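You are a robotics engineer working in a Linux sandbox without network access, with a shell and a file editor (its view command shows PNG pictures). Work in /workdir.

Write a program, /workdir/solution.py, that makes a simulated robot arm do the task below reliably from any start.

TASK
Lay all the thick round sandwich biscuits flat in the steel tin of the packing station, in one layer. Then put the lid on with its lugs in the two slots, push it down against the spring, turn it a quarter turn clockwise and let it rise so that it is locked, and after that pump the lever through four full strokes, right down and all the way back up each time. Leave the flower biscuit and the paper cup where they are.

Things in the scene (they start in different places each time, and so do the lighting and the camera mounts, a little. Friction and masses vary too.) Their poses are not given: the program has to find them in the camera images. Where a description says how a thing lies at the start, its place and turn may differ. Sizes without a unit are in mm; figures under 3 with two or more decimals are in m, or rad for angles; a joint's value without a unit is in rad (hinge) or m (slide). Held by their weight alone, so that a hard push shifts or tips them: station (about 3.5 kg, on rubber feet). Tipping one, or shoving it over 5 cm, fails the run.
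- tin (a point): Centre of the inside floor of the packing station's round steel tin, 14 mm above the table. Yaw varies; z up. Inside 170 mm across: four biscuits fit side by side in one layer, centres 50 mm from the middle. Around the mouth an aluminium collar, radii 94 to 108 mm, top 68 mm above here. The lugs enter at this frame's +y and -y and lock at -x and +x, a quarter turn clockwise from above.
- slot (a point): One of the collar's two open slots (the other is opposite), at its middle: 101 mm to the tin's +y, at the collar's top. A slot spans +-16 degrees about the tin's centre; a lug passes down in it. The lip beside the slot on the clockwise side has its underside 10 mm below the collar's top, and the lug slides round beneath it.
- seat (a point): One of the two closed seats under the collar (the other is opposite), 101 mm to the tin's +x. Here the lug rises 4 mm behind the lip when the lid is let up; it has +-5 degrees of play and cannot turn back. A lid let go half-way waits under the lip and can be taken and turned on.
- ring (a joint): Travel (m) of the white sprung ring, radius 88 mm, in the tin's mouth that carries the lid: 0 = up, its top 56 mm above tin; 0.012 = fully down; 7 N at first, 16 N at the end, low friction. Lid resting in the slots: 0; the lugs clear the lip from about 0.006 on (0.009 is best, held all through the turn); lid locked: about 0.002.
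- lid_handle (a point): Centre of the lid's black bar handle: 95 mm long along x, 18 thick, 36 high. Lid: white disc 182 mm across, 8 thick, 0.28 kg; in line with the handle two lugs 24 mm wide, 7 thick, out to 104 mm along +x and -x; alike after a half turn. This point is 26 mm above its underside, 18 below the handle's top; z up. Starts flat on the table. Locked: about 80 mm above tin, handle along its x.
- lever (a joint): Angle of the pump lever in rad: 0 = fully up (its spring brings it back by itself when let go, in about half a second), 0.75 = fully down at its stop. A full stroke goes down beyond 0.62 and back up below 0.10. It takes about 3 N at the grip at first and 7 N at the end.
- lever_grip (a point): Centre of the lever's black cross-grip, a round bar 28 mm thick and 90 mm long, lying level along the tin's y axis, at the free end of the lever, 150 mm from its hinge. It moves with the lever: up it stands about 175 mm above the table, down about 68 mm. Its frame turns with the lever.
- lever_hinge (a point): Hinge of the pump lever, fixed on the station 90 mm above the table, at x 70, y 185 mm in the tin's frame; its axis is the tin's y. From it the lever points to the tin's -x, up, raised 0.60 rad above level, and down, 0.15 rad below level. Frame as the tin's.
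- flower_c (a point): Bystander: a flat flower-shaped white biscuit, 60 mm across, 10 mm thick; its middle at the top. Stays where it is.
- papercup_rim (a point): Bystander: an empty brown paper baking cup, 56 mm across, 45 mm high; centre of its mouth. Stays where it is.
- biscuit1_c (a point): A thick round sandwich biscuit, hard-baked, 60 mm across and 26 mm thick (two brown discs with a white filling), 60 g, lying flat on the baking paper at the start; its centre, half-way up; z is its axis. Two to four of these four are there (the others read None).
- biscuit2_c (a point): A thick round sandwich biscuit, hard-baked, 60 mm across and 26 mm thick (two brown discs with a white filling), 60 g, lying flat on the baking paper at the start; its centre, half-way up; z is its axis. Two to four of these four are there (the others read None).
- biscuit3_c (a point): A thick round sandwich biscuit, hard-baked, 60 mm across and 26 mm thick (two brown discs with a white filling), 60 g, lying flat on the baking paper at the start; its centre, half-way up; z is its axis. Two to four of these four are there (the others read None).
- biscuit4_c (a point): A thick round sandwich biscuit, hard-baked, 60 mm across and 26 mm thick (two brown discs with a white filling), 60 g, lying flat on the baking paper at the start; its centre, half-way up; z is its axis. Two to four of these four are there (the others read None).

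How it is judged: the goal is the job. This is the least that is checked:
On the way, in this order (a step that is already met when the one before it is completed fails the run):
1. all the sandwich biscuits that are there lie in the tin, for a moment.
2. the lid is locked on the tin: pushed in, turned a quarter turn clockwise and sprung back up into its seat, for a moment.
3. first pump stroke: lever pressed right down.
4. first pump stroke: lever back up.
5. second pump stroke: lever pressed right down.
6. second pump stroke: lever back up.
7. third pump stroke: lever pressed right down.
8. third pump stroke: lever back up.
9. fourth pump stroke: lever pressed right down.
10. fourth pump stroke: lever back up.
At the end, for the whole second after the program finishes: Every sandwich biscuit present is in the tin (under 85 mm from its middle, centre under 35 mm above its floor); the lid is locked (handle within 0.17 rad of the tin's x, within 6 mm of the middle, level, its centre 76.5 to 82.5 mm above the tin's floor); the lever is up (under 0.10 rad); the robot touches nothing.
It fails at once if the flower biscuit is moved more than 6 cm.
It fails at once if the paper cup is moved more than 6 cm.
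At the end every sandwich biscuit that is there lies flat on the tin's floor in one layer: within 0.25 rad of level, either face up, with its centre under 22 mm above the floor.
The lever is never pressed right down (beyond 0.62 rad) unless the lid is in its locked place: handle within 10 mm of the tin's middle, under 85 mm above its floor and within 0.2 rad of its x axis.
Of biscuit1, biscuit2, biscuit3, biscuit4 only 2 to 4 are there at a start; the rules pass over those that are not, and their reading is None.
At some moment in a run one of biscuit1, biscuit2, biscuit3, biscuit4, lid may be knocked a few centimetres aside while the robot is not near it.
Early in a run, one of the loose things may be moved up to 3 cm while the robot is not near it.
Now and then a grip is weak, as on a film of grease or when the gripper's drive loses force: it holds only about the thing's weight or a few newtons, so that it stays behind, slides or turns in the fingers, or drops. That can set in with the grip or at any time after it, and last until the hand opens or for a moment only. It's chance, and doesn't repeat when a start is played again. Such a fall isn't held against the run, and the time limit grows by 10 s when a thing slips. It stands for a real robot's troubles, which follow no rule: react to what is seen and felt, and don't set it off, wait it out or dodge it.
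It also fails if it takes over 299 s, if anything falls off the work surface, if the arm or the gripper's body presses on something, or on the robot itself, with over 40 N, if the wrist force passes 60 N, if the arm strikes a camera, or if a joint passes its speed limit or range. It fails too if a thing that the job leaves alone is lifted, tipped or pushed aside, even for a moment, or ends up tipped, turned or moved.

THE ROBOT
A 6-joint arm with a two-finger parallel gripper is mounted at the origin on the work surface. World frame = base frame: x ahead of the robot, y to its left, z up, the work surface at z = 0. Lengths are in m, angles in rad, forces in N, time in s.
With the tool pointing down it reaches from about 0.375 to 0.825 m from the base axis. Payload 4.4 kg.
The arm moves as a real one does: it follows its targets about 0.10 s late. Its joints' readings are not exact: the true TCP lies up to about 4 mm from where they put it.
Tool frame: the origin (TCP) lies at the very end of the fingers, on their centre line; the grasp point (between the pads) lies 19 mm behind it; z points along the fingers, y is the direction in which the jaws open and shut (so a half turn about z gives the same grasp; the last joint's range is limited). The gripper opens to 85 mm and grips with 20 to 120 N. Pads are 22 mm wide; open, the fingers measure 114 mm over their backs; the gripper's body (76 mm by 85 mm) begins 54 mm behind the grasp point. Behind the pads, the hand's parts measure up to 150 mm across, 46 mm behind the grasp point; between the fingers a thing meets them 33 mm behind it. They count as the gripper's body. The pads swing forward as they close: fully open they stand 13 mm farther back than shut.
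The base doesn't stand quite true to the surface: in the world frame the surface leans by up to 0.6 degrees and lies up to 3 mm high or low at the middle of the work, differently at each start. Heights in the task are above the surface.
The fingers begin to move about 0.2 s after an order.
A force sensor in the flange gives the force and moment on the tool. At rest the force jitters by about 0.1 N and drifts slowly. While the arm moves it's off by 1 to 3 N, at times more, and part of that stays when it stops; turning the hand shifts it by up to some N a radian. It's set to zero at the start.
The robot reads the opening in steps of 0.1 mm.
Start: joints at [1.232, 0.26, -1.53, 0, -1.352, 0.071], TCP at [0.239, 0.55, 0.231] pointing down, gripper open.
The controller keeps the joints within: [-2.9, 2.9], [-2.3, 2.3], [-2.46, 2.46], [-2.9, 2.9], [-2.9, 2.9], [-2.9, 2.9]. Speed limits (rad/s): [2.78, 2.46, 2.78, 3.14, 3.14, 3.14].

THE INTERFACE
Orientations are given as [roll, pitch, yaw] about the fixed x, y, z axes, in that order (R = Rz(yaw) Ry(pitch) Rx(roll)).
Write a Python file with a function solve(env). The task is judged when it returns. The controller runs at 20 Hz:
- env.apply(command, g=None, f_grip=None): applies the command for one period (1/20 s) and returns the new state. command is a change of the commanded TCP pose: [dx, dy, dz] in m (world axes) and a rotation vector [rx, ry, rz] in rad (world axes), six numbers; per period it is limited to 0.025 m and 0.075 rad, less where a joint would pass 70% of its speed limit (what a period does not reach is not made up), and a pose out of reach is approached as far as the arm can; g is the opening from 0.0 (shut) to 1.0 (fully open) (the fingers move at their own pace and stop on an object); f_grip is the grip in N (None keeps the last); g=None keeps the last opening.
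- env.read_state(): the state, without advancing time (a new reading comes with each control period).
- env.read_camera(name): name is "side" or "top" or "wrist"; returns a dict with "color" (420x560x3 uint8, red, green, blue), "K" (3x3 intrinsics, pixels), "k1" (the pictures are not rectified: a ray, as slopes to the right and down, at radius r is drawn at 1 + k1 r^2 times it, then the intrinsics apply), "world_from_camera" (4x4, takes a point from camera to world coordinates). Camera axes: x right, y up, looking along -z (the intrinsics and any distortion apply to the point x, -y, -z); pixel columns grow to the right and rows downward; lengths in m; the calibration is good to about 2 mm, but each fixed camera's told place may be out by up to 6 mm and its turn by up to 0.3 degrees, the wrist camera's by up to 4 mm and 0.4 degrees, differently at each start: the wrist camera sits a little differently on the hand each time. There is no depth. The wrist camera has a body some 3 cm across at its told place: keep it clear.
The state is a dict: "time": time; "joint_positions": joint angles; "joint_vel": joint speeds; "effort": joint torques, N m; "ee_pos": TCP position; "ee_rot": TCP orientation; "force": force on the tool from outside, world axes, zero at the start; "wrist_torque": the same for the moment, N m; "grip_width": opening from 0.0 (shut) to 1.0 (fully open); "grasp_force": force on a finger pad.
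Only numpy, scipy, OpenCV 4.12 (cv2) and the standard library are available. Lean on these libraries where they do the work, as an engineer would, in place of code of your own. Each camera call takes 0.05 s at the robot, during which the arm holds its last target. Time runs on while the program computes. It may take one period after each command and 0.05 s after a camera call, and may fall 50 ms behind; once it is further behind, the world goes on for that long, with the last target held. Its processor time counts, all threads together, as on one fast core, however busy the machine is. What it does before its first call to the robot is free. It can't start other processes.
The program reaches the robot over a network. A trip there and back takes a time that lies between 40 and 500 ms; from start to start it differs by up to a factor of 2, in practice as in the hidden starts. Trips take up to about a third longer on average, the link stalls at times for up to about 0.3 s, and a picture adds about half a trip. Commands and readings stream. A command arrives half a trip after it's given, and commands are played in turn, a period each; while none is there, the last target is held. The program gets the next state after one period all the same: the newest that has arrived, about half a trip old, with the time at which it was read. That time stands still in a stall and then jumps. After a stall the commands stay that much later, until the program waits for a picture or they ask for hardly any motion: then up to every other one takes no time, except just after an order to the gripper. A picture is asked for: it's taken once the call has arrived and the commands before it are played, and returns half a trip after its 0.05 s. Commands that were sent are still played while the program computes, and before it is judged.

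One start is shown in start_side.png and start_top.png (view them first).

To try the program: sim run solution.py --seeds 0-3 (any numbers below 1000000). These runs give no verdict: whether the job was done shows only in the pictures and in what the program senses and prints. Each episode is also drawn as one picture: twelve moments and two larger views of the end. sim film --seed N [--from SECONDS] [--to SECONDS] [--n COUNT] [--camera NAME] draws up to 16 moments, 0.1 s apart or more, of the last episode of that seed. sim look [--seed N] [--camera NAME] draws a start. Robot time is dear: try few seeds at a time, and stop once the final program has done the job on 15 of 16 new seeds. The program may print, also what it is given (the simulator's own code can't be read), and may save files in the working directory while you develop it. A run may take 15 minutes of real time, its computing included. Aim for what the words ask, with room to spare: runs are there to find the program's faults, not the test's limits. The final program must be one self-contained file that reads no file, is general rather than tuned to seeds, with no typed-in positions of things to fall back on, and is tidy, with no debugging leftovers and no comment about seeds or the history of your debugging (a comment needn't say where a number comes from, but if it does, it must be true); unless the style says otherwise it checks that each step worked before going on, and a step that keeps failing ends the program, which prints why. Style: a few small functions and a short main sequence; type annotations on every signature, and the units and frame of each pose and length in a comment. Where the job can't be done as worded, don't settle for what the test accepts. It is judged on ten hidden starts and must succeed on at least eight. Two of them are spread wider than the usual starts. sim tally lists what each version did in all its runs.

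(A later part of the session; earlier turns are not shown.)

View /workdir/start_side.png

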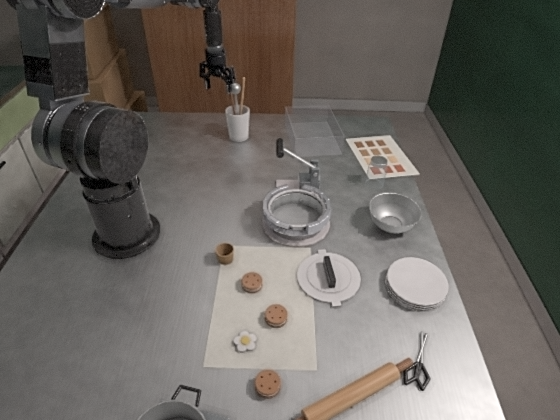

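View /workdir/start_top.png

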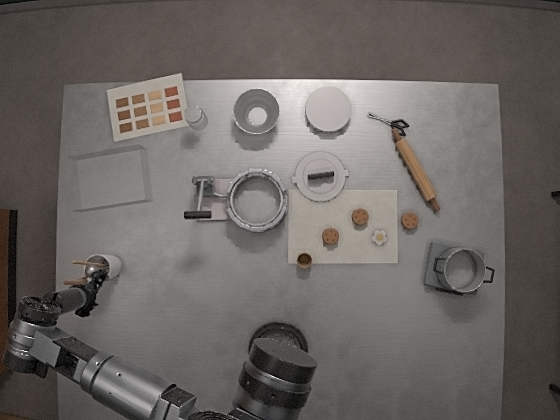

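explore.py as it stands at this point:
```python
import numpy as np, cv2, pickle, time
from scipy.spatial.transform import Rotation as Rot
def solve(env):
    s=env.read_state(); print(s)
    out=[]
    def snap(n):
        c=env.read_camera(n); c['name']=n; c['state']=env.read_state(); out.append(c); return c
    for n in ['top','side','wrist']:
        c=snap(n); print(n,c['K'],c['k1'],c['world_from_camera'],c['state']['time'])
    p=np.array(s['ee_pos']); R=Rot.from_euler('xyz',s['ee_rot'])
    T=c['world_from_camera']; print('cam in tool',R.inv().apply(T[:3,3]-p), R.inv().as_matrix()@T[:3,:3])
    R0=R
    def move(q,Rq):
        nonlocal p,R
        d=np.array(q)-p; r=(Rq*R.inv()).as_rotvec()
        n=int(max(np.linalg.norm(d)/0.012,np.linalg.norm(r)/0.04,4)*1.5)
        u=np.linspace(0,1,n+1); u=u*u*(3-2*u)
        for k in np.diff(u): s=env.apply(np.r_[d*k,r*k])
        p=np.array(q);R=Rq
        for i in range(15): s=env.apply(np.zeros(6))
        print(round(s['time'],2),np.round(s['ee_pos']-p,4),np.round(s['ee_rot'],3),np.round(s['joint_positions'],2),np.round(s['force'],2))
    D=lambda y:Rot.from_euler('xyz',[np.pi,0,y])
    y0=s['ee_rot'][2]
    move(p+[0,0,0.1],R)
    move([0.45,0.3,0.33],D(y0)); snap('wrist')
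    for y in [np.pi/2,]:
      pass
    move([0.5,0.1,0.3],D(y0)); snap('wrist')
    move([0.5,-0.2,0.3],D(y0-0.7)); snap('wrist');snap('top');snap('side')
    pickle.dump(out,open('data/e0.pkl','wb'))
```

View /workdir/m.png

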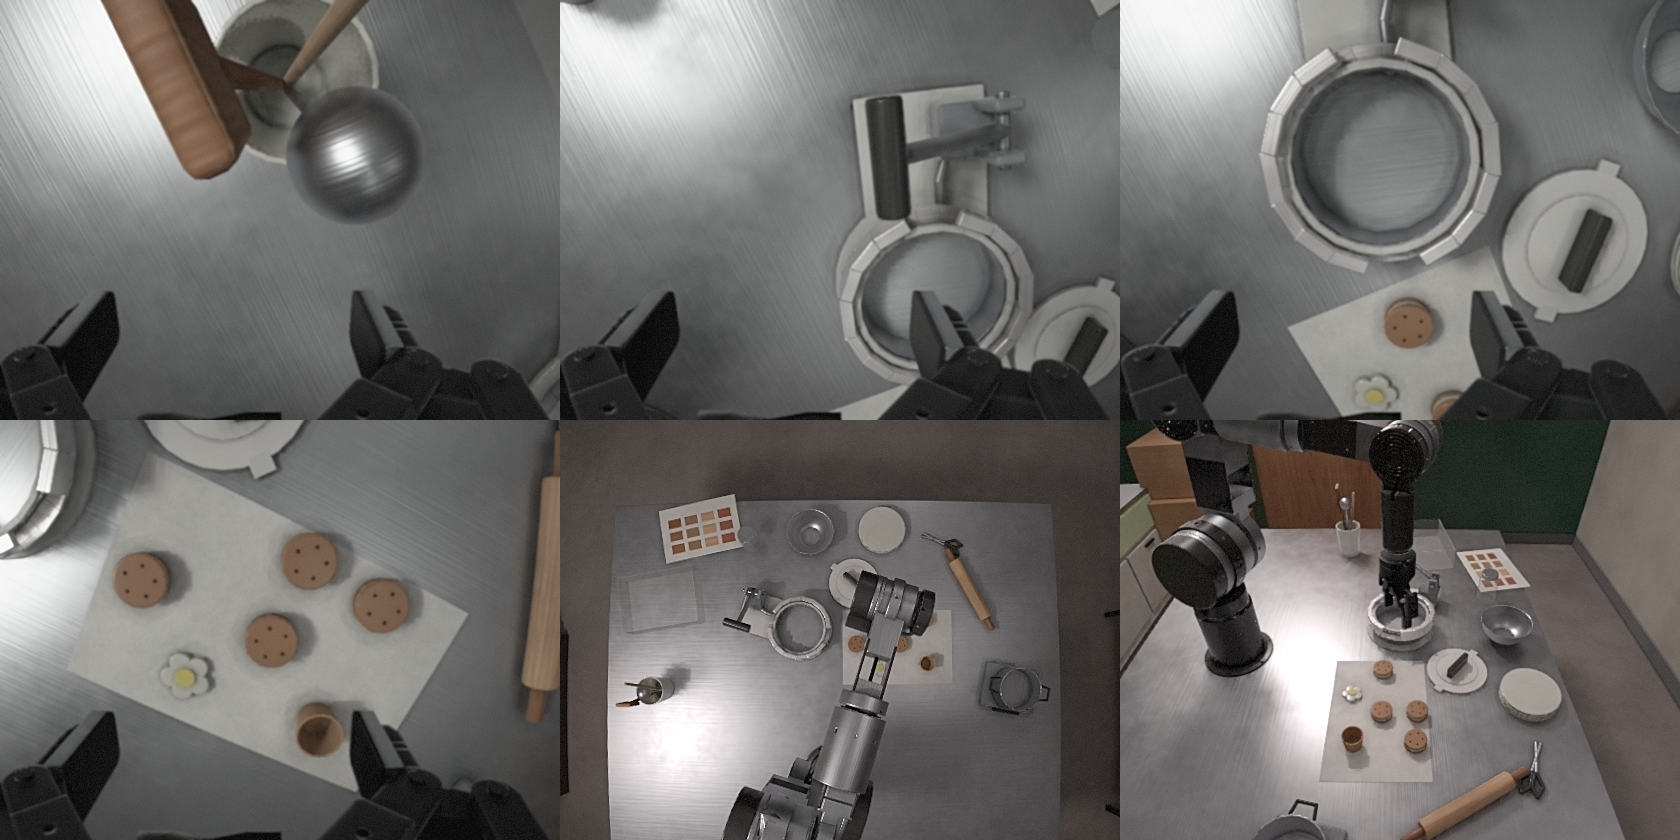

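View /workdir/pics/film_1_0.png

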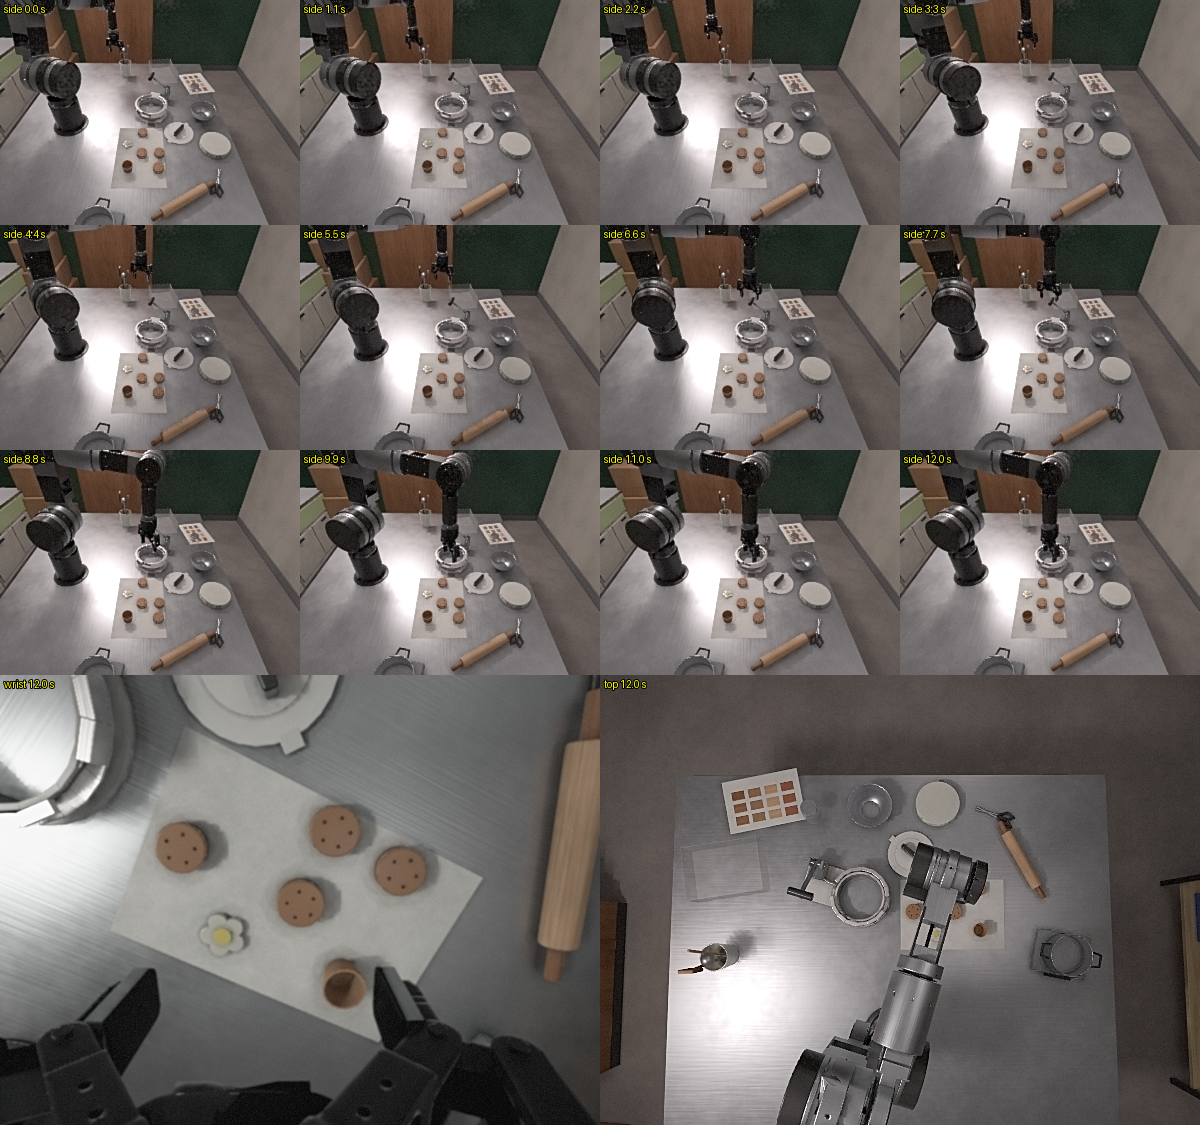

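```bash
cd /workdir; mkdir -p tops; for i in 1 2 3 4 5 6; do cp pics/look_$i.png tops/$((i-1)).png; done
for s in $(seq 6 35); do f=$(sim look --seed $s --camera top | awk '{print $2}'); cp $f tops/$s.png; done
cat > v.py <<'E'
import numpy as np, cv2, pickle
def project(c,P):
    T=c['world_from_camera']; q=(P-T[:3,3])@T[:3,:3]
    s=np.stack([q[...,0],-q[...,1]],-1)/-q[...,2:]
    s=s*(1+c['k1']*(s*s).sum(-1,keepdims=True)); K=c['K']
    return s*[K[0,0],K[1,1]]+K[:2,2]
def ortho(c,cx,cy,z,hx,hy,st):
    X,Y=np.meshgrid(np.arange(cx+hx,cx-hx,-st),np.arange(cy+hy,cy-hy,-st),indexing='ij')
    uv=project(c,np.stack([X,Y,X*0+z],-1)).astype('f4')
    return cv2.remap(c['color'],uv,None,cv2.INTER_CUBIC)
E
python3 -c "
from v import *
o=pickle.load(open('data/e0.pkl','rb'))
c=dict(o[0]);L=[]
for s in range(36):
    c['color']=cv2.imread(f'tops/{s}.png'); L.append(ortho(c,0.58,-0.05,0.03,0.3,0.55,0.003))
cv2.imwrite('m.png',np.vstack([np.hstack(L[i:i+5]) for i in range(0,35,5)]))
cv2.imwrite('m2.png',np.hstack([ortho(o[4],0.53,0.1,0.082,0.15,0.15,0.0004),ortho(o[3],0.58,0.28,0.1,0.15,0.15,0.0004)])[...,::-1])
"
```

View /workdir/m.png

View /workdir/m2.png

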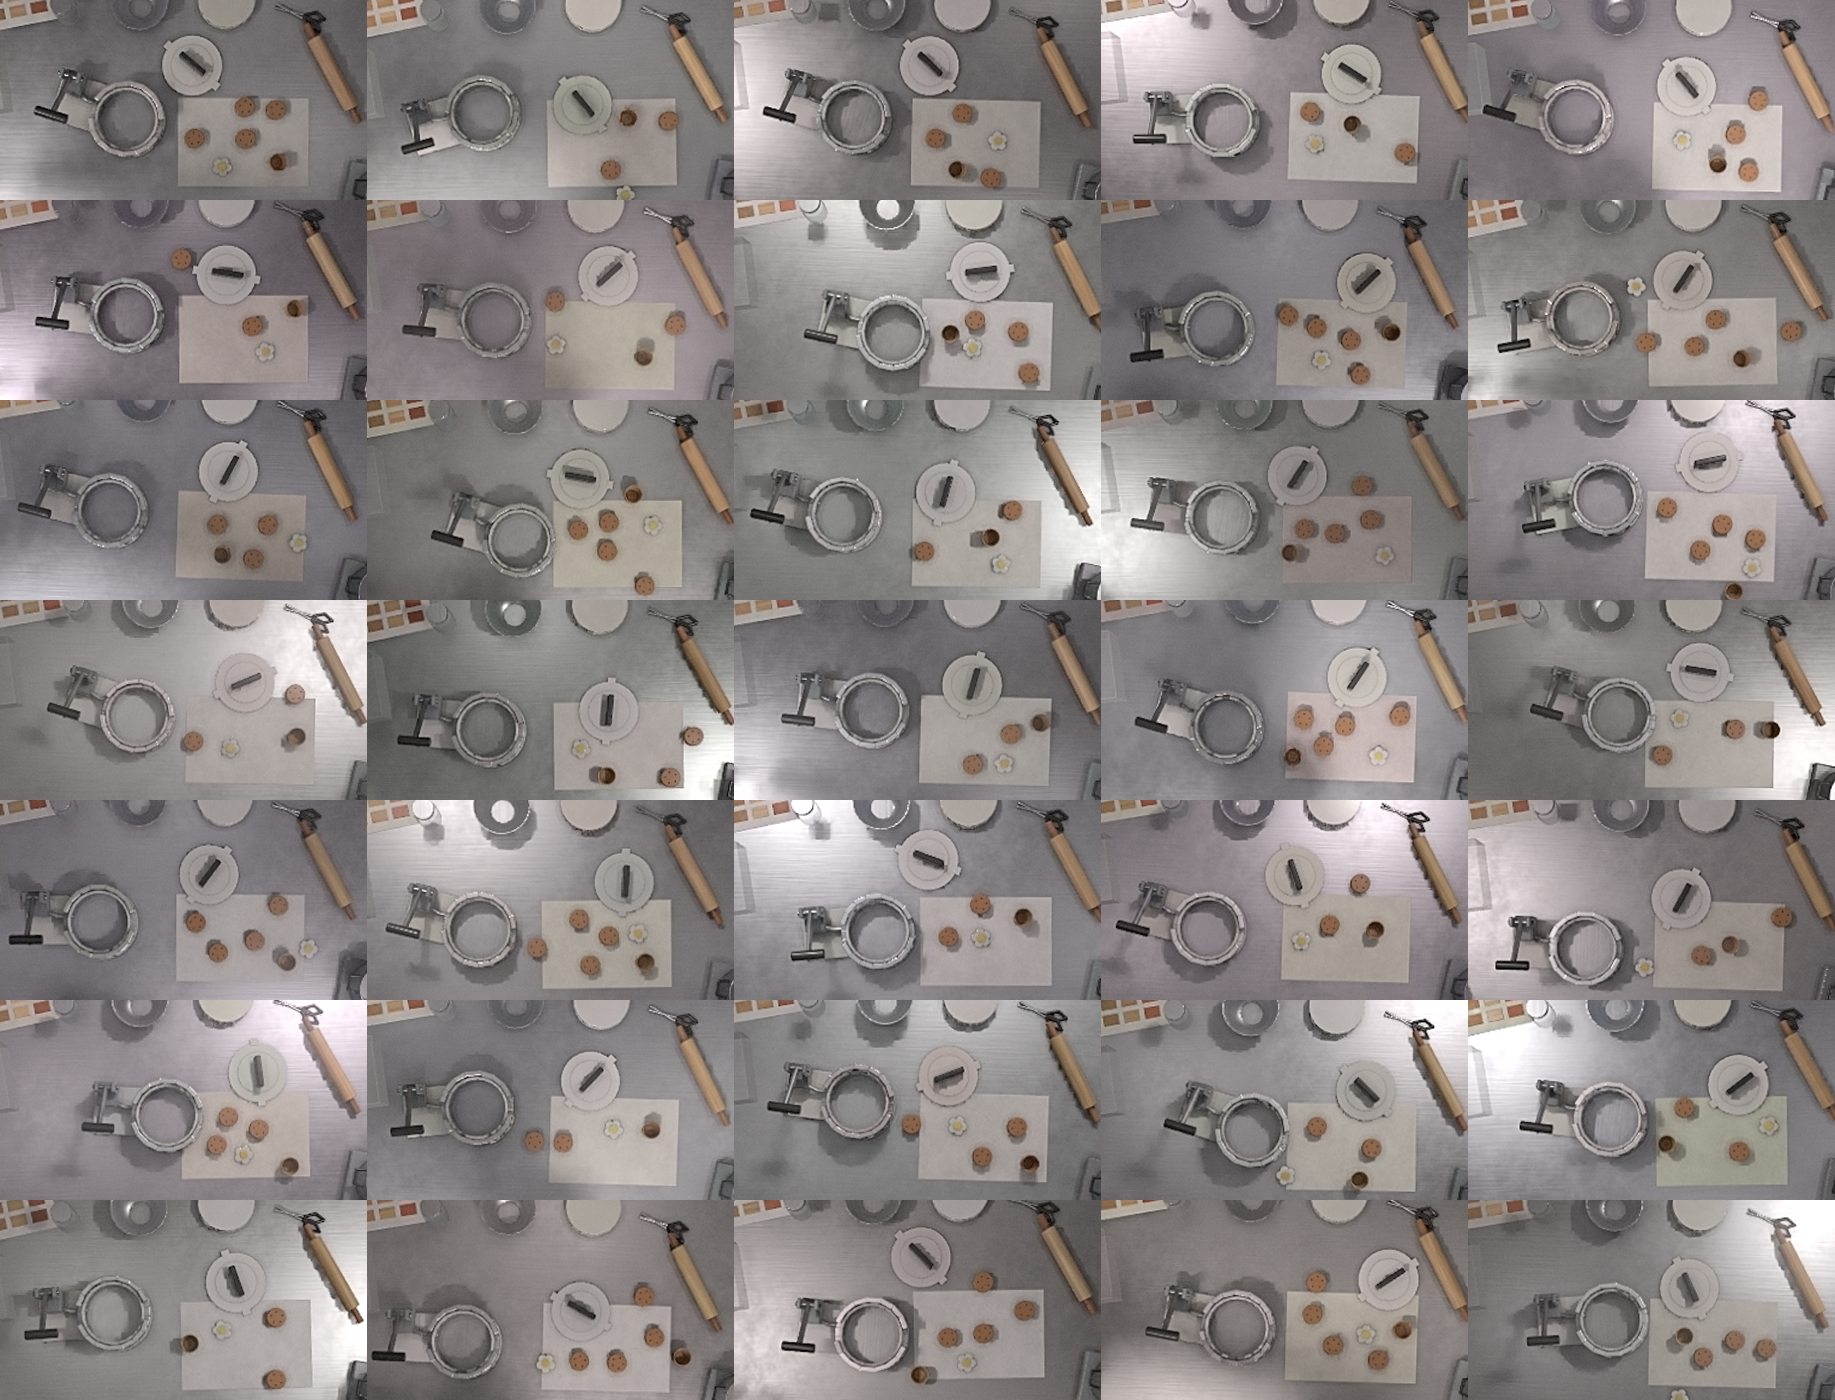

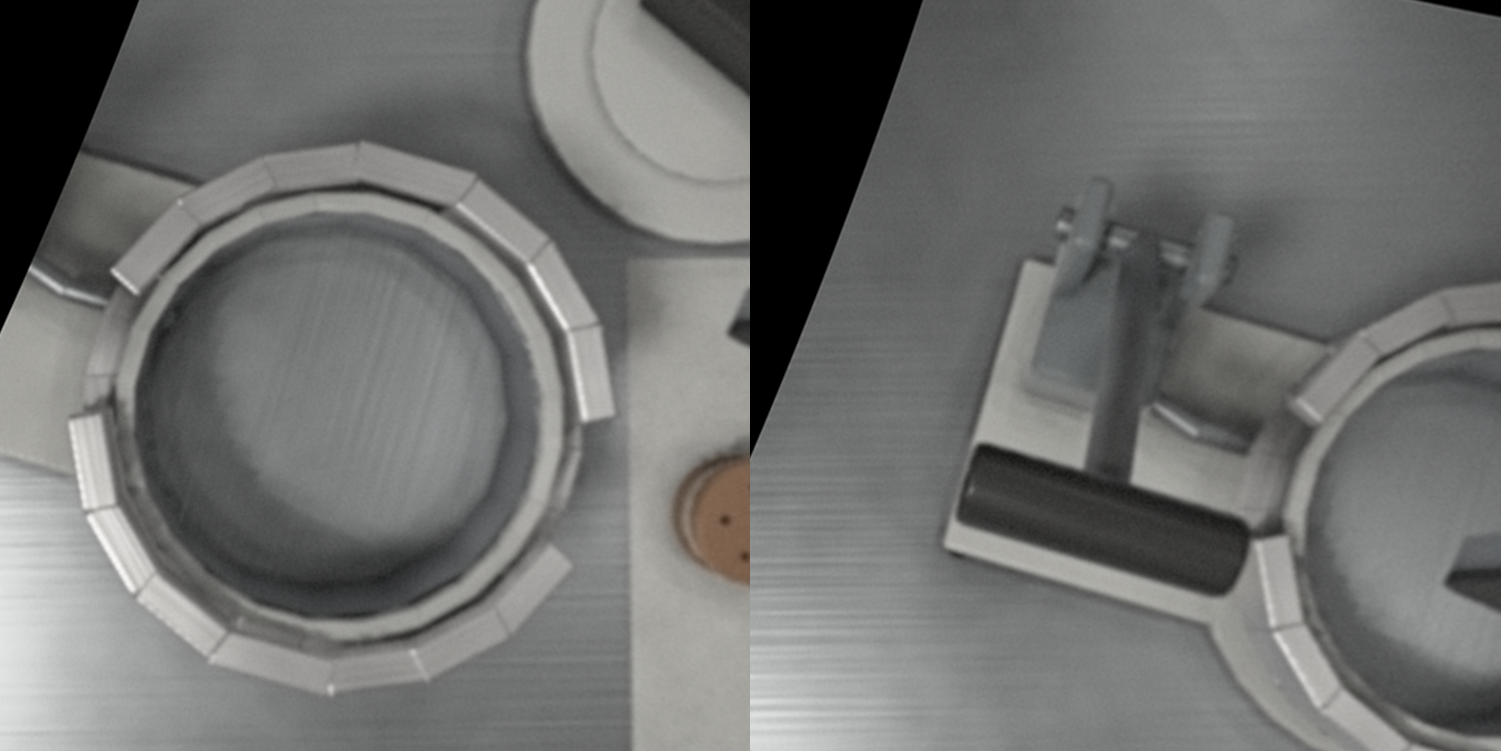

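```bash
cd /workdir; cat > vis.py <<'E'
from __future__ import annotations
from dataclasses import dataclass
import cv2, numpy as np
from scipy import ndimage, optimize
from scipy.spatial.transform import Rotation
Array=np.ndarray

def turn(yaw): return Rotation.from_euler("z",yaw).as_matrix()
def wrap(a,period=2*np.pi): return (a+period/2)%period-period/2

class Shot:
    def __init__(self, cam, shift=np.zeros(3), hand=False):
        self.K,self.k1=np.asarray(cam["K"]),cam["k1"]
        T=np.asarray(cam["world_from_camera"])
        self.R=T[:3,:3]; self.eye=T[:3,3]+self.R@shift
        rgb=cam["color"].astype(np.float32)+8
        self.rgb=cam["color"]
        self.gray=cv2.GaussianBlur(np.log(rgb.mean(2)),(0,0),0.7)
        lg=np.log(cv2.GaussianBlur(rgb,(0,0),0.7))
        red=lg[...,0]-lg[...,2]; self.warm=red-np.median(red)
        gb=lg[...,1]-lg[...,2]; self.gb=gb-np.median(gb)
        self.hand=hand
    def project(self,P):
        q=(P-self.eye)@self.R
        s=q[...,:2]*[1,-1]/-q[...,2:]
        s=s*(1+self.k1*np.minimum((s*s).sum(-1,keepdims=True),1.5))
        return s*np.diag(self.K)[:2]+self.K[:2,2]
    def sample(self,img,P):
        uv=self.project(P)
        v=ndimage.map_coordinates(img,[uv[...,1],uv[...,0]],order=1,cval=np.nan)
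        if self.hand: v[uv[...,1]>285]=np.nan
        return v

def line(a,b,z,n,sign=0):
    a,b=np.array(a,float),np.array(b,float); d=(b-a)/np.linalg.norm(b-a)
    t=((np.arange(n)+.5)/n*.8+.1)[:,None]
    return np.c_[a+t*(b-a),np.full(n,z),np.tile([d[1],-d[0],0,sign],(n,1))]
def circle(r,z,n,sign=0):
    a=np.arange(n)*2*np.pi/n; d=np.c_[np.cos(a),np.sin(a)]
    return np.c_[r*d,np.full(n,z),d,np.zeros(n),np.full(n,sign)]
def polar(r,deg): return r*np.array([np.cos(np.radians(deg)),np.sin(np.radians(deg))])
def both(m): return np.vstack([m,m*[-1,-1,1,-1,-1,1,1]])
def bar(L,W,z,sign=1): return both(np.vstack([line((L/2,-W/2),(L/2,W/2),z,4,sign),line((L/2,W/2),(-L/2,W/2),z,12,sign)]))
def collar():
    c=[-74,-53.3,-32.7,-12,12,32.7,53.3,74]; out=[]
    for a,b in zip(c,c[1:]):
        k=1/np.cos(np.radians(b-a)/2)
        out+=[line(polar(r*k,a),polar(r*k,b),.068,n) for r,n in((.108,6),(.094,4))]
    out+=[line(polar(.096,s*74),polar(.109,s*74),.068,5) for s in(1,-1)]
    return both(np.vstack(out))
COLLAR=collar()
GRIP=bar(.028,.090,0); GRIP=both(np.vstack([line((.014,-.045),(.014,.045),0,12,1),line((.014,.045),(-.014,.045),0,4,1)]))
GRIP_UP=np.array([.070-.15*np.cos(.6),.185,.076+.15*np.sin(.6)])
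STATION=np.vstack([COLLAR]+[GRIP+np.r_[GRIP_UP,0,0,0,0]]*2)
disc=circle(.091,.008,72); disc=disc[np.abs(disc[:,1])>.016]
LID=np.vstack([disc,bar(.095,.018,.044),both(np.vstack([line((.092,-.012),(.104,-.012),.007,3),line((.104,-.012),(.104,.012),.007,4),line((.104,.012),(.092,.012),.007,3)]))])
def place(model,pose):
    R=turn(pose[3]); return model[:,:3]@R.T+pose[:3],model[:,3:6]@R.T
def contrast(shot,img,model,pose,d):
    P,N=place(model,pose)
    e=np.nan_to_num(shot.sample(img,P+d*N)-shot.sample(img,P-d*N))
    return np.tanh(np.where(model[:,6]==0,np.abs(e),e*model[:,6])/.25).mean()
def grid(z,step=.003):
    x,y=np.meshgrid(np.arange(.2,.95,step),np.arange(-.65,.65,step),indexing='ij')
    return np.stack([x,y,np.full_like(x,z)],-1)
def search(shot,model,z,rim_z,radii):
    G=grid(z+rim_z); im=np.nan_to_num(shot.sample(shot.gray,G))
    gx,gy=np.gradient(im); g=gx+1j*gy; g=g*g/(np.abs(g)**2+.03**2)
    k=np.mgrid[-42:43,-42:43]*.003; k=k[0]+1j*k[1]
    K=sum(np.exp(-((np.abs(k)-r)/.003)**2) for r in radii)*np.exp(2j*np.angle(k))
    v=cv2.filter2D(g.real,-1,K.real)+cv2.filter2D(g.imag,-1,K.imag)
    pk=np.argwhere(v==ndimage.maximum_filter(v,9)); pk=pk[np.argsort(-v[tuple(pk.T)])[:8]]
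    poses=[np.r_[G[i,j,:2],z,a] for i,j in pk for a in np.radians(np.arange(-180,180,5))]
    sc=[contrast(shot,shot.gray,model,p,.004) for p in poses]
    b=int(np.argmax(sc)); return poses[b],sc[b],max(s for s,p in zip(sc,poses) if np.linalg.norm(p[:2]-poses[b][:2])>.03)
def fit(shot,img,model,pose,reaches=(.010,.006,.003,.002),zs=.01):
    pose0=np.array(pose,float); pose=pose0.copy()
    for reach in reaches:
        P,N=place(model,pose); t=np.linspace(-1.5*reach,1.5*reach,61)
        px=np.linalg.norm(shot.eye-pose[:3])/shot.K[0,0]
        Q=P[:,None]+t[:,None]*N[:,None]
        e=shot.sample(img,Q+px*N[:,None])-shot.sample(img,Q-px*N[:,None])
        ok=np.isfinite(e).all(1); e=np.nan_to_num(e)
        e=np.where(model[:,6:]==0,np.abs(e),e*model[:,6:])
        peak=(e==ndimage.maximum_filter1d(e,5,axis=1)); peak[:,[0,-1]]=False
        w=np.sqrt(np.maximum(e,0))*peak*np.exp(-.5*(t/reach)**2)
        j=w.argmax(1); i=np.arange(len(j)); good=ok&(e[i,j]>.03)&(w[i,j]>0)
        if good.sum()<12: return pose,0.
        uv=shot.project(Q[i,j])[good]
        T=np.cross([0,0,1],N); tang=(shot.project(P+1e-3*T)-shot.project(P))[good]
        nrm=tang[:,::-1]*[1,-1]/np.linalg.norm(tang,axis=1,keepdims=True)
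        def res(p): return np.r_[((shot.project(place(model[good],p)[0])-uv)*nrm).sum(1),(p[2]-pose0[2])/zs,(p[3]-pose0[3])*.1]
        r=optimize.least_squares(res,pose,loss='cauchy',f_scale=max(.7,reach/px/4),x_scale=[.001,.001,.003,.01])
        pose=r.x
    return pose,(np.abs(r.fun[:-2])<1.2).sum()/max(ok.sum(),1)
def draw(shot,items,k=2):
    im=cv2.resize(shot.rgb[...,::-1],None,fx=k,fy=k,interpolation=cv2.INTER_CUBIC)
    for m,p in items:
        for u in shot.project(place(m,p)[0]): cv2.circle(im,tuple(np.round(((u+.5)*k-.5)*16).astype(int)),16,(0,255,0),-1,shift=4)
    return im
E
cat > t1.py <<'E'
from vis import *; import pickle,time
o=pickle.load(open('data/e0.pkl','rb')); c=dict(o[0])
for s in range(36):
    c['color']=cv2.imread(f'tops/{s}.png')[...,::-1]; sh=Shot(c); t=time.time()
    a=search(sh,STATION,.014,.068,(.108,.094,.085)); b=search(sh,LID,0,.008,(.091,))
    print(s,np.round(a[0],3),np.round(a[1:],2),np.round(b[0],3),np.round(b[1:],2),round(time.time()-t,2))
sh=Shot(o[0]); p=search(sh,STATION,.014,.068,(.108,.094,.085))[0]; l=search(sh,LID,0,.008,(.091,))[0]
print(fit(sh,sh.gray,STATION,p,zs=.002),fit(sh,sh.gray,LID,l,zs=.002))
w=Shot(o[4],hand=True); a=fit(w,w.gray,COLLAR,p); b=fit(w,w.gray,LID,l); print(a,b)
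w2=Shot(o[3],hand=True); g=fit(w2,w2.gray,GRIP,np.r_[p[:3]+turn(p[3])@GRIP_UP,p[3]]);print(g, turn(-a[0][3])@(g[0][:3]-a[0][:3]),GRIP_UP)
cv2.imwrite('m.png',np.hstack([draw(w,[(COLLAR,a[0]),(LID,b[0])]),draw(w2,[(GRIP,g[0])])[:,400:]]))
E
python3 t1.py
```

View /workdir/m.png

```text
0 [ 0.521  0.118  0.014 -0.262] [0.58 0.32] [ 0.689 -0.074  0.     0.873] [0.96 0.45] 0.23
1 [0.536 0.145 0.014 0.262] [0.63 0.29] [ 0.566 -0.143  0.    -2.531] [0.6  0.45] 0.21
2 [ 0.521  0.121  0.014 -0.262] [0.6  0.28] [ 0.689 -0.086  0.    -2.356] [0.96 0.47] 0.23
3 [0.512 0.121 0.014 0.   ] [0.63 0.29] [ 0.665 -0.254  0.    -2.094] [0.79 0.47] 0.2
4 [ 0.527  0.172  0.014 -0.262] [0.72 0.29] [ 0.62  -0.155  0.    -2.443] [0.64 0.46] 0.19
5 [ 0.53   0.118  0.014 -0.698] [0.52 0.38] [ 0.662 -0.179  0.     1.396] [0.86 0.5 ] 0.19
6 [ 0.518  0.118  0.014 -0.087] [0.74 0.26] [ 0.656 -0.224  0.    -0.873] [0.71 0.4 ] 0.26
7 [ 0.482  0.022  0.014 -0.175] [0.67 0.36] [ 0.671 -0.239  0.    -1.484] [0.77 0.46] 0.3
8 [0.491 0.148 0.014 0.087] [0.49 0.41] [ 0.635 -0.293  0.     2.269] [0.63 0.5 ] 0.3
9 [0.515 0.148 0.014 0.087] [0.53 0.33] [ 0.641 -0.146  0.     2.618] [0.7  0.47] 0.3
10 [ 0.542  0.163  0.014 -0.262] [0.64 0.33] [ 0.671 -0.185  0.    -0.524] [0.83 0.42] 0.3
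11 [ 0.458  0.04   0.014 -0.262] [0.62 0.33] [ 0.644 -0.14   0.    -1.745] [0.63 0.44] 0.29
12 [ 0.524  0.163  0.014 -0.262] [0.71 0.35] [ 0.602 -0.134  0.     2.88 ] [0.63 0.51] 0.28
13 [ 0.515  0.13   0.014 -0.175] [0.67 0.28] [ 0.659 -0.089  0.    -0.611] [0.76 0.44] 0.28
14 [ 0.575  0.076  0.014 -1.92 ] [0.45 0.35] [ 0.59   0.097  0.    -2.618] [0.48 0.37] 0.27
15 [ 0.521  0.082  0.014 -0.349] [0.65 0.34] [ 0.641 -0.236  0.    -1.222] [0.42 0.41] 0.28
16 [ 0.488  0.13   0.014 -0.087] [0.71 0.38] [ 0.299 -0.65   0.    -0.96 ] [0.55 0.55] 0.28
17 [ 0.545  0.085  0.014 -0.087] [0.83 0.34] [ 0.632 -0.215  0.     2.88 ] [0.76 0.46] 0.28
18 [ 0.497  0.106  0.014 -0.262] [0.51 0.3 ] [ 0.653 -0.269  0.     2.531] [0.65 0.45] 0.3
19 [ 0.533  0.046  0.014 -0.262] [0.82 0.37] [ 0.668 -0.197  0.    -1.745] [0.73 0.52] 0.28
20 [0.512 0.193 0.014 0.   ] [0.73 0.37] [ 0.656 -0.125  0.    -0.611] [0.66 0.45] 0.27
21 [ 0.479  0.154  0.014 -0.262] [0.52 0.31] [ 0.635 -0.272  0.     3.054] [0.69 0.44] 0.28
22 [0.476 0.058 0.014 2.705] [0.48 0.35] [ 0.707 -0.083  0.    -1.92 ] [0.76 0.45] 0.31
23 [ 0.494  0.172  0.014 -0.262] [0.84 0.33] [0.506 0.181 0.    1.396] [0.47 0.47] 0.3
24 [0.434 0.145 0.014 0.   ] [0.58 0.29] [ 0.59  -0.14   0.    -0.524] [0.74 0.48] 0.28
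25 [ 0.53  -0.005  0.014 -0.087] [0.63 0.33] [ 0.53   0.004  0.    -2.356] [0.44 0.31] 0.29
26 [0.554 0.166 0.014 0.087] [0.7  0.33] [ 0.641 -0.17   0.    -0.785] [0.71 0.45] 0.29
27 [ 0.56   0.121  0.014 -0.175] [0.68 0.36] [ 0.581  0.127  0.    -2.443] [0.45 0.34] 0.29
28 [ 0.488  0.043  0.014 -0.262] [0.66 0.34] [ 0.476  0.037  0.    -0.611] [0.47 0.36] 0.29
29 [ 0.521  0.073  0.014 -0.087] [0.66 0.33] [ 0.632 -0.314  0.    -0.96 ] [0.84 0.48] 0.29
30 [0.527 0.151 0.014 0.   ] [0.67 0.42] [ 0.638 -0.209  0.    -2.793] [0.59 0.49] 0.3
31 [ 0.455  0.202  0.014 -0.087] [0.64 0.35] [ 0.545 -0.143  0.    -2.094] [0.58 0.46] 0.29
32 [ 0.476  0.085  0.014 -0.087] [0.89 0.3 ] [ 0.713 -0.059  0.    -2.356] [0.87 0.48] 0.3
33 [ 0.491  0.088  0.014 -0.175] [0.72 0.32] [ 0.647 -0.365  0.     2.182] [0.79 0.5 ] 0.29
34 [0.518 0.067 0.014 0.087] [0.74 0.31] [ 0.515  0.076  0.    -2.182] [0.48 0.38] 0.27
35 [0.53  0.175 0.014 0.262] [0.57 0.27] [ 0.566 -0.212  0.     2.793] [0.58 0.47] 0.29
(array([ 0.52013127,  0.11638209,  0.02515019, -0.30081719]), np.float64(0.9821428571428571)) (array([ 6.89021277e-01, -7.56940397e-02, -7.37123719e-04,  8.61449365e-01]), np.float64(0.9385964912280702))
(array([ 0.51265437,  0.11352368,  0.01475569, -0.27698704]), np.float64(0.8875)) (array([ 0.68276937, -0.07861491, -0.00442511,  0.87550513]), np.float64(0.9512195121951219))
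(array([ 0.51811505,  0.30329928,  0.15687394, -0.28269919]), np.float64(0.875)) [-0.04664326  0.18403533  0.14211825] [-0.05380034  0.185       0.16069637]
```

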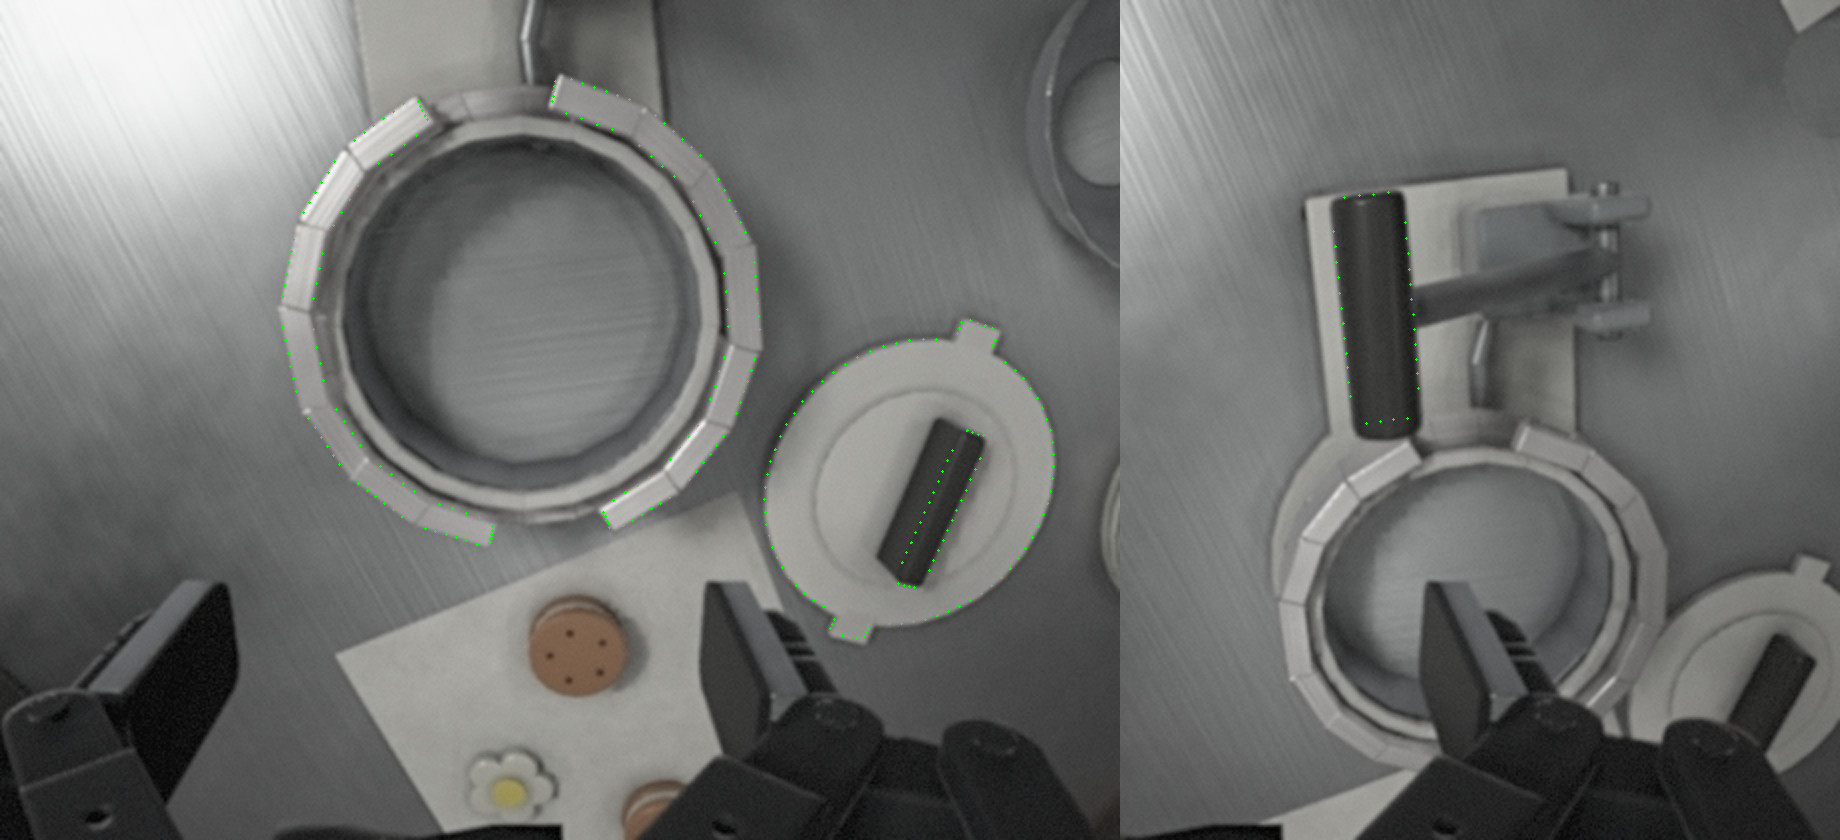

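```bash
cd /workdir; cat >> vis.py <<'E'

def search(shot,model,z,bar_at,bar_yaw,width):
    G=grid(z+bar_at[2]); im=shot.sample(shot.gray,G); im=np.where(np.isnan(im),np.nanmedian(im),im).astype('f4')
    k=np.mgrid[-22:23,-22:23]*.003; angles=np.radians(np.arange(0,180,10)); R=[]
    for a in angles:
        u,v=np.abs(np.tensordot(turn(-a)[:2,:2],k,1))
        core=(u<.043)&(v<width/2); rim=(u<.06)&(v<width/2+.018)&~((u<.048)&(v<width/2+.004))
        R.append(cv2.filter2D(im,-1,rim/rim.sum()-core/core.sum()))
    R=np.array(R); v=R.max(0)
    pk=np.argwhere(v==ndimage.maximum_filter(v,15)); pk=pk[np.argsort(-v[tuple(pk.T)])[:12]]
    res=[]
    for i,j in pk:
        ys=angles[R[:,i,j].argmax()]-bar_yaw+np.radians(np.r_[-12:13:2,168:193:2])
        poses=[np.r_[G[i,j]-turn(y)@bar_at,wrap(y)] for y in ys]
        p=max(poses,key=lambda p:contrast(shot,shot.gray,model,p,.005))
        p,q=fit(shot,shot.gray,model,p,(.008,.004),zs=.001)
        res.append((q*contrast(shot,shot.gray,model,p,.004)*min(v[i,j]/.3,1),p,q,v[i,j]))
    res.sort(key=lambda r:-r[0])
    return res[0][1],res[0][0],res[1][0],res[0][2],res[0][3]
E
cat > t1.py <<'E'
from vis import *; import pickle,time
o=pickle.load(open('data/e0.pkl','rb')); c=dict(o[0]);L=[]
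for s in range(36):
    c['color']=cv2.imread(f'tops/{s}.png')[...,::-1]; sh=Shot(c); t=time.time()
    a=search(sh,STATION,.014,GRIP_UP,np.pi/2,.028); b=search(sh,LID,0,np.array([0,0,.035]),0,.02)
    print(s,np.round(a[0],3),np.round(a[1:],2),np.round(b[0],3),np.round(b[1:],2),round(time.time()-t,2))
E
python3 t1.py
```

```text
0 [ 0.52   0.116  0.024 -0.3  ] [0.87 0.23 1.   0.92] [ 0.689 -0.076 -0.    -2.279] [0.94 0.19 0.98 0.81] 0.79
1 [0.537 0.147 0.014 0.25 ] [0.61 0.27 0.94 0.91] [ 0.575 -0.15  -0.05   0.682] [0.72 0.21 1.   0.74] 0.85
2 [ 0.529  0.14  -0.006 -0.272] [0.73 0.3  0.98 1.18] [ 0.694 -0.087 -0.03   0.801] [0.98 0.19 1.   0.92] 0.99
3 [ 0.519  0.139 -0.004  0.027] [0.75 0.29 0.98 0.85] [ 0.662 -0.252 -0.    -2.15 ] [0.74 0.17 0.93 0.93] 0.93
4 [ 0.529  0.177 -0.006 -0.292] [0.8  0.23 0.98 0.82] [ 0.633 -0.159 -0.049  0.702] [0.77 0.2  1.   0.74] 0.97
5 [ 0.531  0.119  0.014 -0.134] [0.8  0.21 0.99 0.99] [ 0.661 -0.18  -0.    -1.728] [0.84 0.23 0.96 0.94] 1.0
6 [ 0.517  0.118  0.014 -0.095] [0.75 0.23 0.99 0.67] [ 0.657 -0.225 -0.    -0.834] [0.75 0.19 1.   0.59] 0.96
7 [ 0.481  0.022  0.014 -0.205] [0.76 0.25 0.99 0.64] [ 0.669 -0.24  -0.     1.689] [0.83 0.26 1.   0.8 ] 0.97
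8 [0.492 0.151 0.014 0.141] [0.81 0.22 0.99 0.96] [ 0.635 -0.298 -0.001 -0.805] [0.68 0.16 0.95 0.81] 0.99
9 [0.514 0.147 0.014 0.11 ] [0.62 0.27 0.87 1.1 ] [ 0.641 -0.144 -0.     2.58 ] [0.71 0.22 0.96 0.8 ] 0.83
10 [ 0.544  0.166  0.014 -0.24 ] [0.69 0.26 0.97 0.49] [ 0.676 -0.189 -0.035  2.65 ] [0.89 0.21 1.   0.82] 0.76
11 [ 0.458  0.042 -0.002 -0.294] [0.71 0.25 0.97 0.89] [ 0.657 -0.142 -0.053 -1.761] [0.78 0.21 1.   0.73] 0.72
12 [ 0.534  0.168  0.014 -0.21 ] [0.81 0.19 0.97 1.01] [ 0.604 -0.133 -0.     2.85 ] [0.57 0.18 0.93 0.72] 0.76
13 [ 0.527  0.139 -0.008 -0.138] [0.78 0.25 0.98 0.69] [ 0.664 -0.09  -0.036 -0.578] [0.84 0.17 1.   0.68] 0.77
14 [0.585 0.087 0.014 0.201] [0.67 0.22 0.96 0.85] [ 0.695 -0.221  0.     1.769] [0.28 0.21 0.73 0.72] 0.68
15 [ 0.533  0.089 -0.005 -0.295] [0.75 0.16 0.98 0.7 ] [ 0.637 -0.234  0.    -1.196] [0.44 0.16 0.93 0.48] 0.81
16 [ 0.488  0.133  0.014 -0.099] [0.71 0.21 0.97 0.81] [ 0.547 -0.224 -0.     3.018] [0.59 0.19 0.96 0.8 ] 0.77
17 [ 0.545  0.086  0.014 -0.1  ] [0.85 0.18 1.   0.62] [ 0.631 -0.216 -0.     2.858] [0.76 0.17 0.98 0.64] 0.78
18 [ 0.498  0.125 -0.001 -0.28 ] [0.68 0.24 0.94 0.87] [ 0.659 -0.275 -0.037 -0.594] [0.73 0.21 0.99 0.76] 0.82
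19 [ 0.534  0.047 -0.001 -0.272] [0.82 0.2  1.   0.65] [ 0.676 -0.201 -0.043 -1.731] [0.81 0.17 0.98 0.85] 0.87
20 [0.513 0.196 0.014 0.01 ] [0.74 0.21 0.98 1.  ] [ 0.668 -0.13  -0.041 -0.642] [0.8  0.17 1.   0.79] 0.8
21 [ 0.49   0.16   0.014 -0.237] [0.75 0.18 1.   0.5 ] [ 0.636 -0.273 -0.    -0.062] [0.67 0.15 0.96 0.69] 0.8
22 [0.485 0.069 0.014 0.088] [0.73 0.25 0.98 0.66] [ 0.706 -0.082 -0.     1.216] [0.71 0.32 0.91 0.84] 0.88
23 [ 0.494  0.176 -0.004 -0.256] [0.87 0.29 1.   0.96] [ 0.654 -0.082  0.     0.358] [0.4  0.18 0.89 0.75] 0.95
24 [ 0.436  0.146  0.006 -0.026] [0.88 0.22 1.   1.27] [ 5.870e-01 -1.400e-01 -1.000e-03  2.647e+00] [0.73 0.2  0.98 0.81] 1.08
25 [ 0.523 -0.005 -0.012 -0.116] [0.48 0.21 0.74 0.6 ] [ 0.669 -0.272  0.     0.131] [0.33 0.22 0.83 0.45] 1.11
26 [ 0.555  0.168 -0.005  0.104] [0.72 0.19 0.97 0.77] [ 0.649 -0.175 -0.045 -0.768] [0.78 0.17 0.99 0.72] 1.06
27 [ 0.56   0.126 -0.005 -0.209] [0.61 0.25 0.84 0.82] [ 0.652 -0.142  0.     1.974] [0.51 0.21 0.95 0.75] 0.99
28 [ 0.489  0.046 -0.006 -0.296] [0.84 0.24 1.   0.9 ] [ 0.606 -0.295  0.     0.786] [0.36 0.23 0.74 0.75] 0.95
29 [ 0.52   0.074  0.014 -0.127] [0.85 0.45 1.   1.06] [ 0.63  -0.314 -0.    -0.918] [0.87 0.24 1.   0.87] 1.08
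30 [0.538 0.157 0.014 0.07 ] [0.74 0.17 0.98 0.76] [ 0.637 -0.208 -0.     0.334] [0.55 0.19 0.92 0.79] 1.06
31 [ 0.455  0.204  0.014 -0.057] [0.75 0.26 0.97 0.99] [ 0.548 -0.145 -0.     1.076] [0.49 0.16 0.89 0.82] 1.09
32 [ 0.475  0.086  0.014 -0.085] [0.9  0.31 1.   1.19] [ 0.713 -0.06  -0.     0.766] [0.88 0.2  1.   0.74] 1.04
33 [ 0.493  0.089  0.027 -0.172] [0.77 0.21 0.97 0.63] [ 0.646 -0.366 -0.    -0.997] [0.82 0.21 0.99 0.84] 1.06
34 [ 0.52   0.069 -0.004  0.062] [0.86 0.17 1.   0.67] [ 0.615 -0.163 -0.     0.393] [0.48 0.21 0.92 0.49] 1.06
35 [0.533 0.178 0.031 0.27 ] [0.71 0.21 0.95 0.57] [ 0.567 -0.212 -0.    -0.371] [0.58 0.12 0.96 0.56] 1.14
```

```bash
cd /workdir; cat vis.py > explore.py; cat >> explore.py <<'E'
import pickle,time
def solve(env):
    s=env.read_state(); out={}; log=[]
    def snap(n,tag):
        c=env.read_camera(n); c['state']=env.read_state(); out[tag]=c; return Shot(c,hand=n=='wrist')
    p=np.array(s['ee_pos']); yaw=s['ee_rot'][2]
    def ap(d,g=None):
        nonlocal p,yaw,s
        s=env.apply(d,g); p=p+d[:3]; yaw+=d[5]
        log.append(np.r_[s['time'],p,yaw,s['ee_pos'],s['ee_rot'],s['force'],s['grip_width'],s['wrist_torque']]); return s
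    def move(q,y,g=None):
        d=np.r_[np.array(q)-p,0,0,y-yaw]
        n=int(max(np.linalg.norm(d[:3])/0.018*1.5,abs(d[5])/0.065*1.5,np.sqrt(np.linalg.norm(d[:3]))*50,4))
        u=np.linspace(0,1,n+1); u=u*u*(3-2*u)
        for k in np.diff(u): ap(d*k,g)
        for i in range(12): ap(np.zeros(6))
    def over(xy,z,y,back=0): move(np.r_[xy[:2]-(turn(y)@[.0725+back,-.015,0])[:2],z],y)
    def touch(zmin):
        for i in range(10): ap(np.zeros(6))
        f0=s['force'][2]
        while p[2]>zmin and s['force'][2]-f0<4: ap(np.r_[0,0,-.00025,0,0,0])
        for i in range(10): ap(np.zeros(6))
        print('touch',p,s['ee_pos'],s['force']-f0)
    top=snap('top','top'); snap('side','side')
    tin=search(top,STATION,.014,GRIP_UP,np.pi/2,.028)[0]; lid=search(top,LID,0,np.array([0,0,.035]),0,.02)[0]
    move(p+[0,0,.08],yaw)
    over(tin+np.r_[turn(tin[3])@GRIP_UP,0],.3,tin[3]+1.57,.03); snap('wrist','grip')
    for k,(y,z) in enumerate([(1.57,.31),(0,.31),(-1.57,.31)]):
        over(tin,z,y,.04); w=snap('wrist',f'tin{k}'); r=fit(w,w.gray,COLLAR,np.r_[tin[:2],.014,tin[3]]); print(r)
    tin=r[0]
    over(tin,.2,-1.57,.04); snap('wrist','tinlow')
    move(np.r_[tin[:2],.028],-1.57,0); touch(0); move(np.r_[tin[:2],.25],-1.57,1)
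    over(lid,.24,-.5,.05); snap('wrist','lid')
    m=(ndimage.binary_opening(top.sample(top.warm,grid(.026))>.35,iterations=3)); lab,n=ndimage.label(m); G=grid(.026); k=0
    for i in range(1,n+1):
        a=(lab==i).sum(); c=G[lab==i].mean(0); print(a,c)
        if 150<a<500 and .3<c[0]<.72 and -.52<c[1]<.05:
            over(c,.13,-.5,.02); snap('wrist',f'b{k}'); k+=1
    out['log']=np.array(log)
    pickle.dump(out,open(f'data/e_{int(time.time()*1000)%10**8}_{int(tin[0]*1e3)}.pkl','wb'))
E
sim run explore.py --seeds 25,6; ls data
```

```text
seed 25: ran (31.16 s, 0.58 s of it while the program computed)
  peaks (forces smoothed over 0.04 s; joint_speed as a share of its limit): {'wrist_N': 34.24, 'joint_speed': 0.57}
  printed:
    (array([ 0.50538538,  0.00540328,  0.01109794, -0.05808069]), np.float64(0.8301886792452831))
    (array([ 0.51004724,  0.00946232,  0.01244949, -0.06891057]), np.float64(0.91))
    (array([ 0.50780011,  0.0066698 , -0.01476869, -0.13615134]), np.float64(0.5327102803738317))
    touch [0.50780011 0.0066698  0.01025   ] [0.50947783 0.00710748 0.0127248 ] [-5.35456728  1.9497128  33.78948957]
    198 [ 0.4169697  -0.14510606  0.026     ]
    188 [ 0.46404787 -0.27461702  0.026     ]
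    177 [ 0.50238983 -0.18147458  0.026     ]
    103 [0.80629126 0.56762136 0.026     ]
    83 [0.81828916 0.50510843 0.026     ]
    121 [0.84408264 0.38105785 0.026     ]
    109 [0.85240367 0.57788073 0.026     ]
    97 [0.86658763 0.51480412 0.026     ]
    122 [0.89238525 0.39045902 0.026     ]
    99 [0.90127273 0.58693939 0.026     ]
    94 [0.91428723 0.5245     0.026     ]
    39 [0.929 0.46  0.026]
    98 [0.93610204 0.4015     0.026     ]
seed 6: ran (32.28 s, 0.53 s of it while the program computed)
  peaks (forces smoothed over 0.04 s; joint_speed as a share of its limit): {'wrist_N': 55.65, 'joint_speed': 0.57}
  printed:
    (array([ 0.51563597,  0.12091298,  0.0159873 , -0.06360756]), np.float64(0.8737864077669902))
    (array([ 0.515841  ,  0.11927094,  0.01301709, -0.06134173]), np.float64(0.7941176470588235))
    (array([ 0.51580876,  0.1190037 ,  0.01592043, -0.06635135]), np.float64(0.9333333333333333))
    touch [0.51580876 0.1190037  0.0125    ] [0.51625486 0.11906688 0.01471045] [-12.66439106 -11.03804858  54.69038342]
    182 [ 0.51267582 -0.43001099  0.026     ]
    158 [ 0.57866456 -0.06473418  0.026     ]
    197 [ 0.71903046 -0.46582741  0.026     ]
    122 [0.81438525 0.57045902 0.026     ]
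    81 [0.827 0.508 0.026]
    137 [0.85277372 0.38265693 0.026     ]
    122 [0.86253279 0.58054098 0.026     ]
    97 [0.87558763 0.51780412 0.026     ]
    70 [0.8885 0.454  0.026 ]
    138 [0.90136957 0.39221739 0.026     ]
    122 [0.91053279 0.58954098 0.026     ]
    97 [0.92383505 0.52692784 0.026     ]
seed 6 drawn, picture: /workdir/pics/film_3_6.png
seed 25 drawn, picture: /workdir/pics/film_3_25.png
2 run
e0.pkl
e_14738334_507.pkl
e_14738914_515.pkl
```

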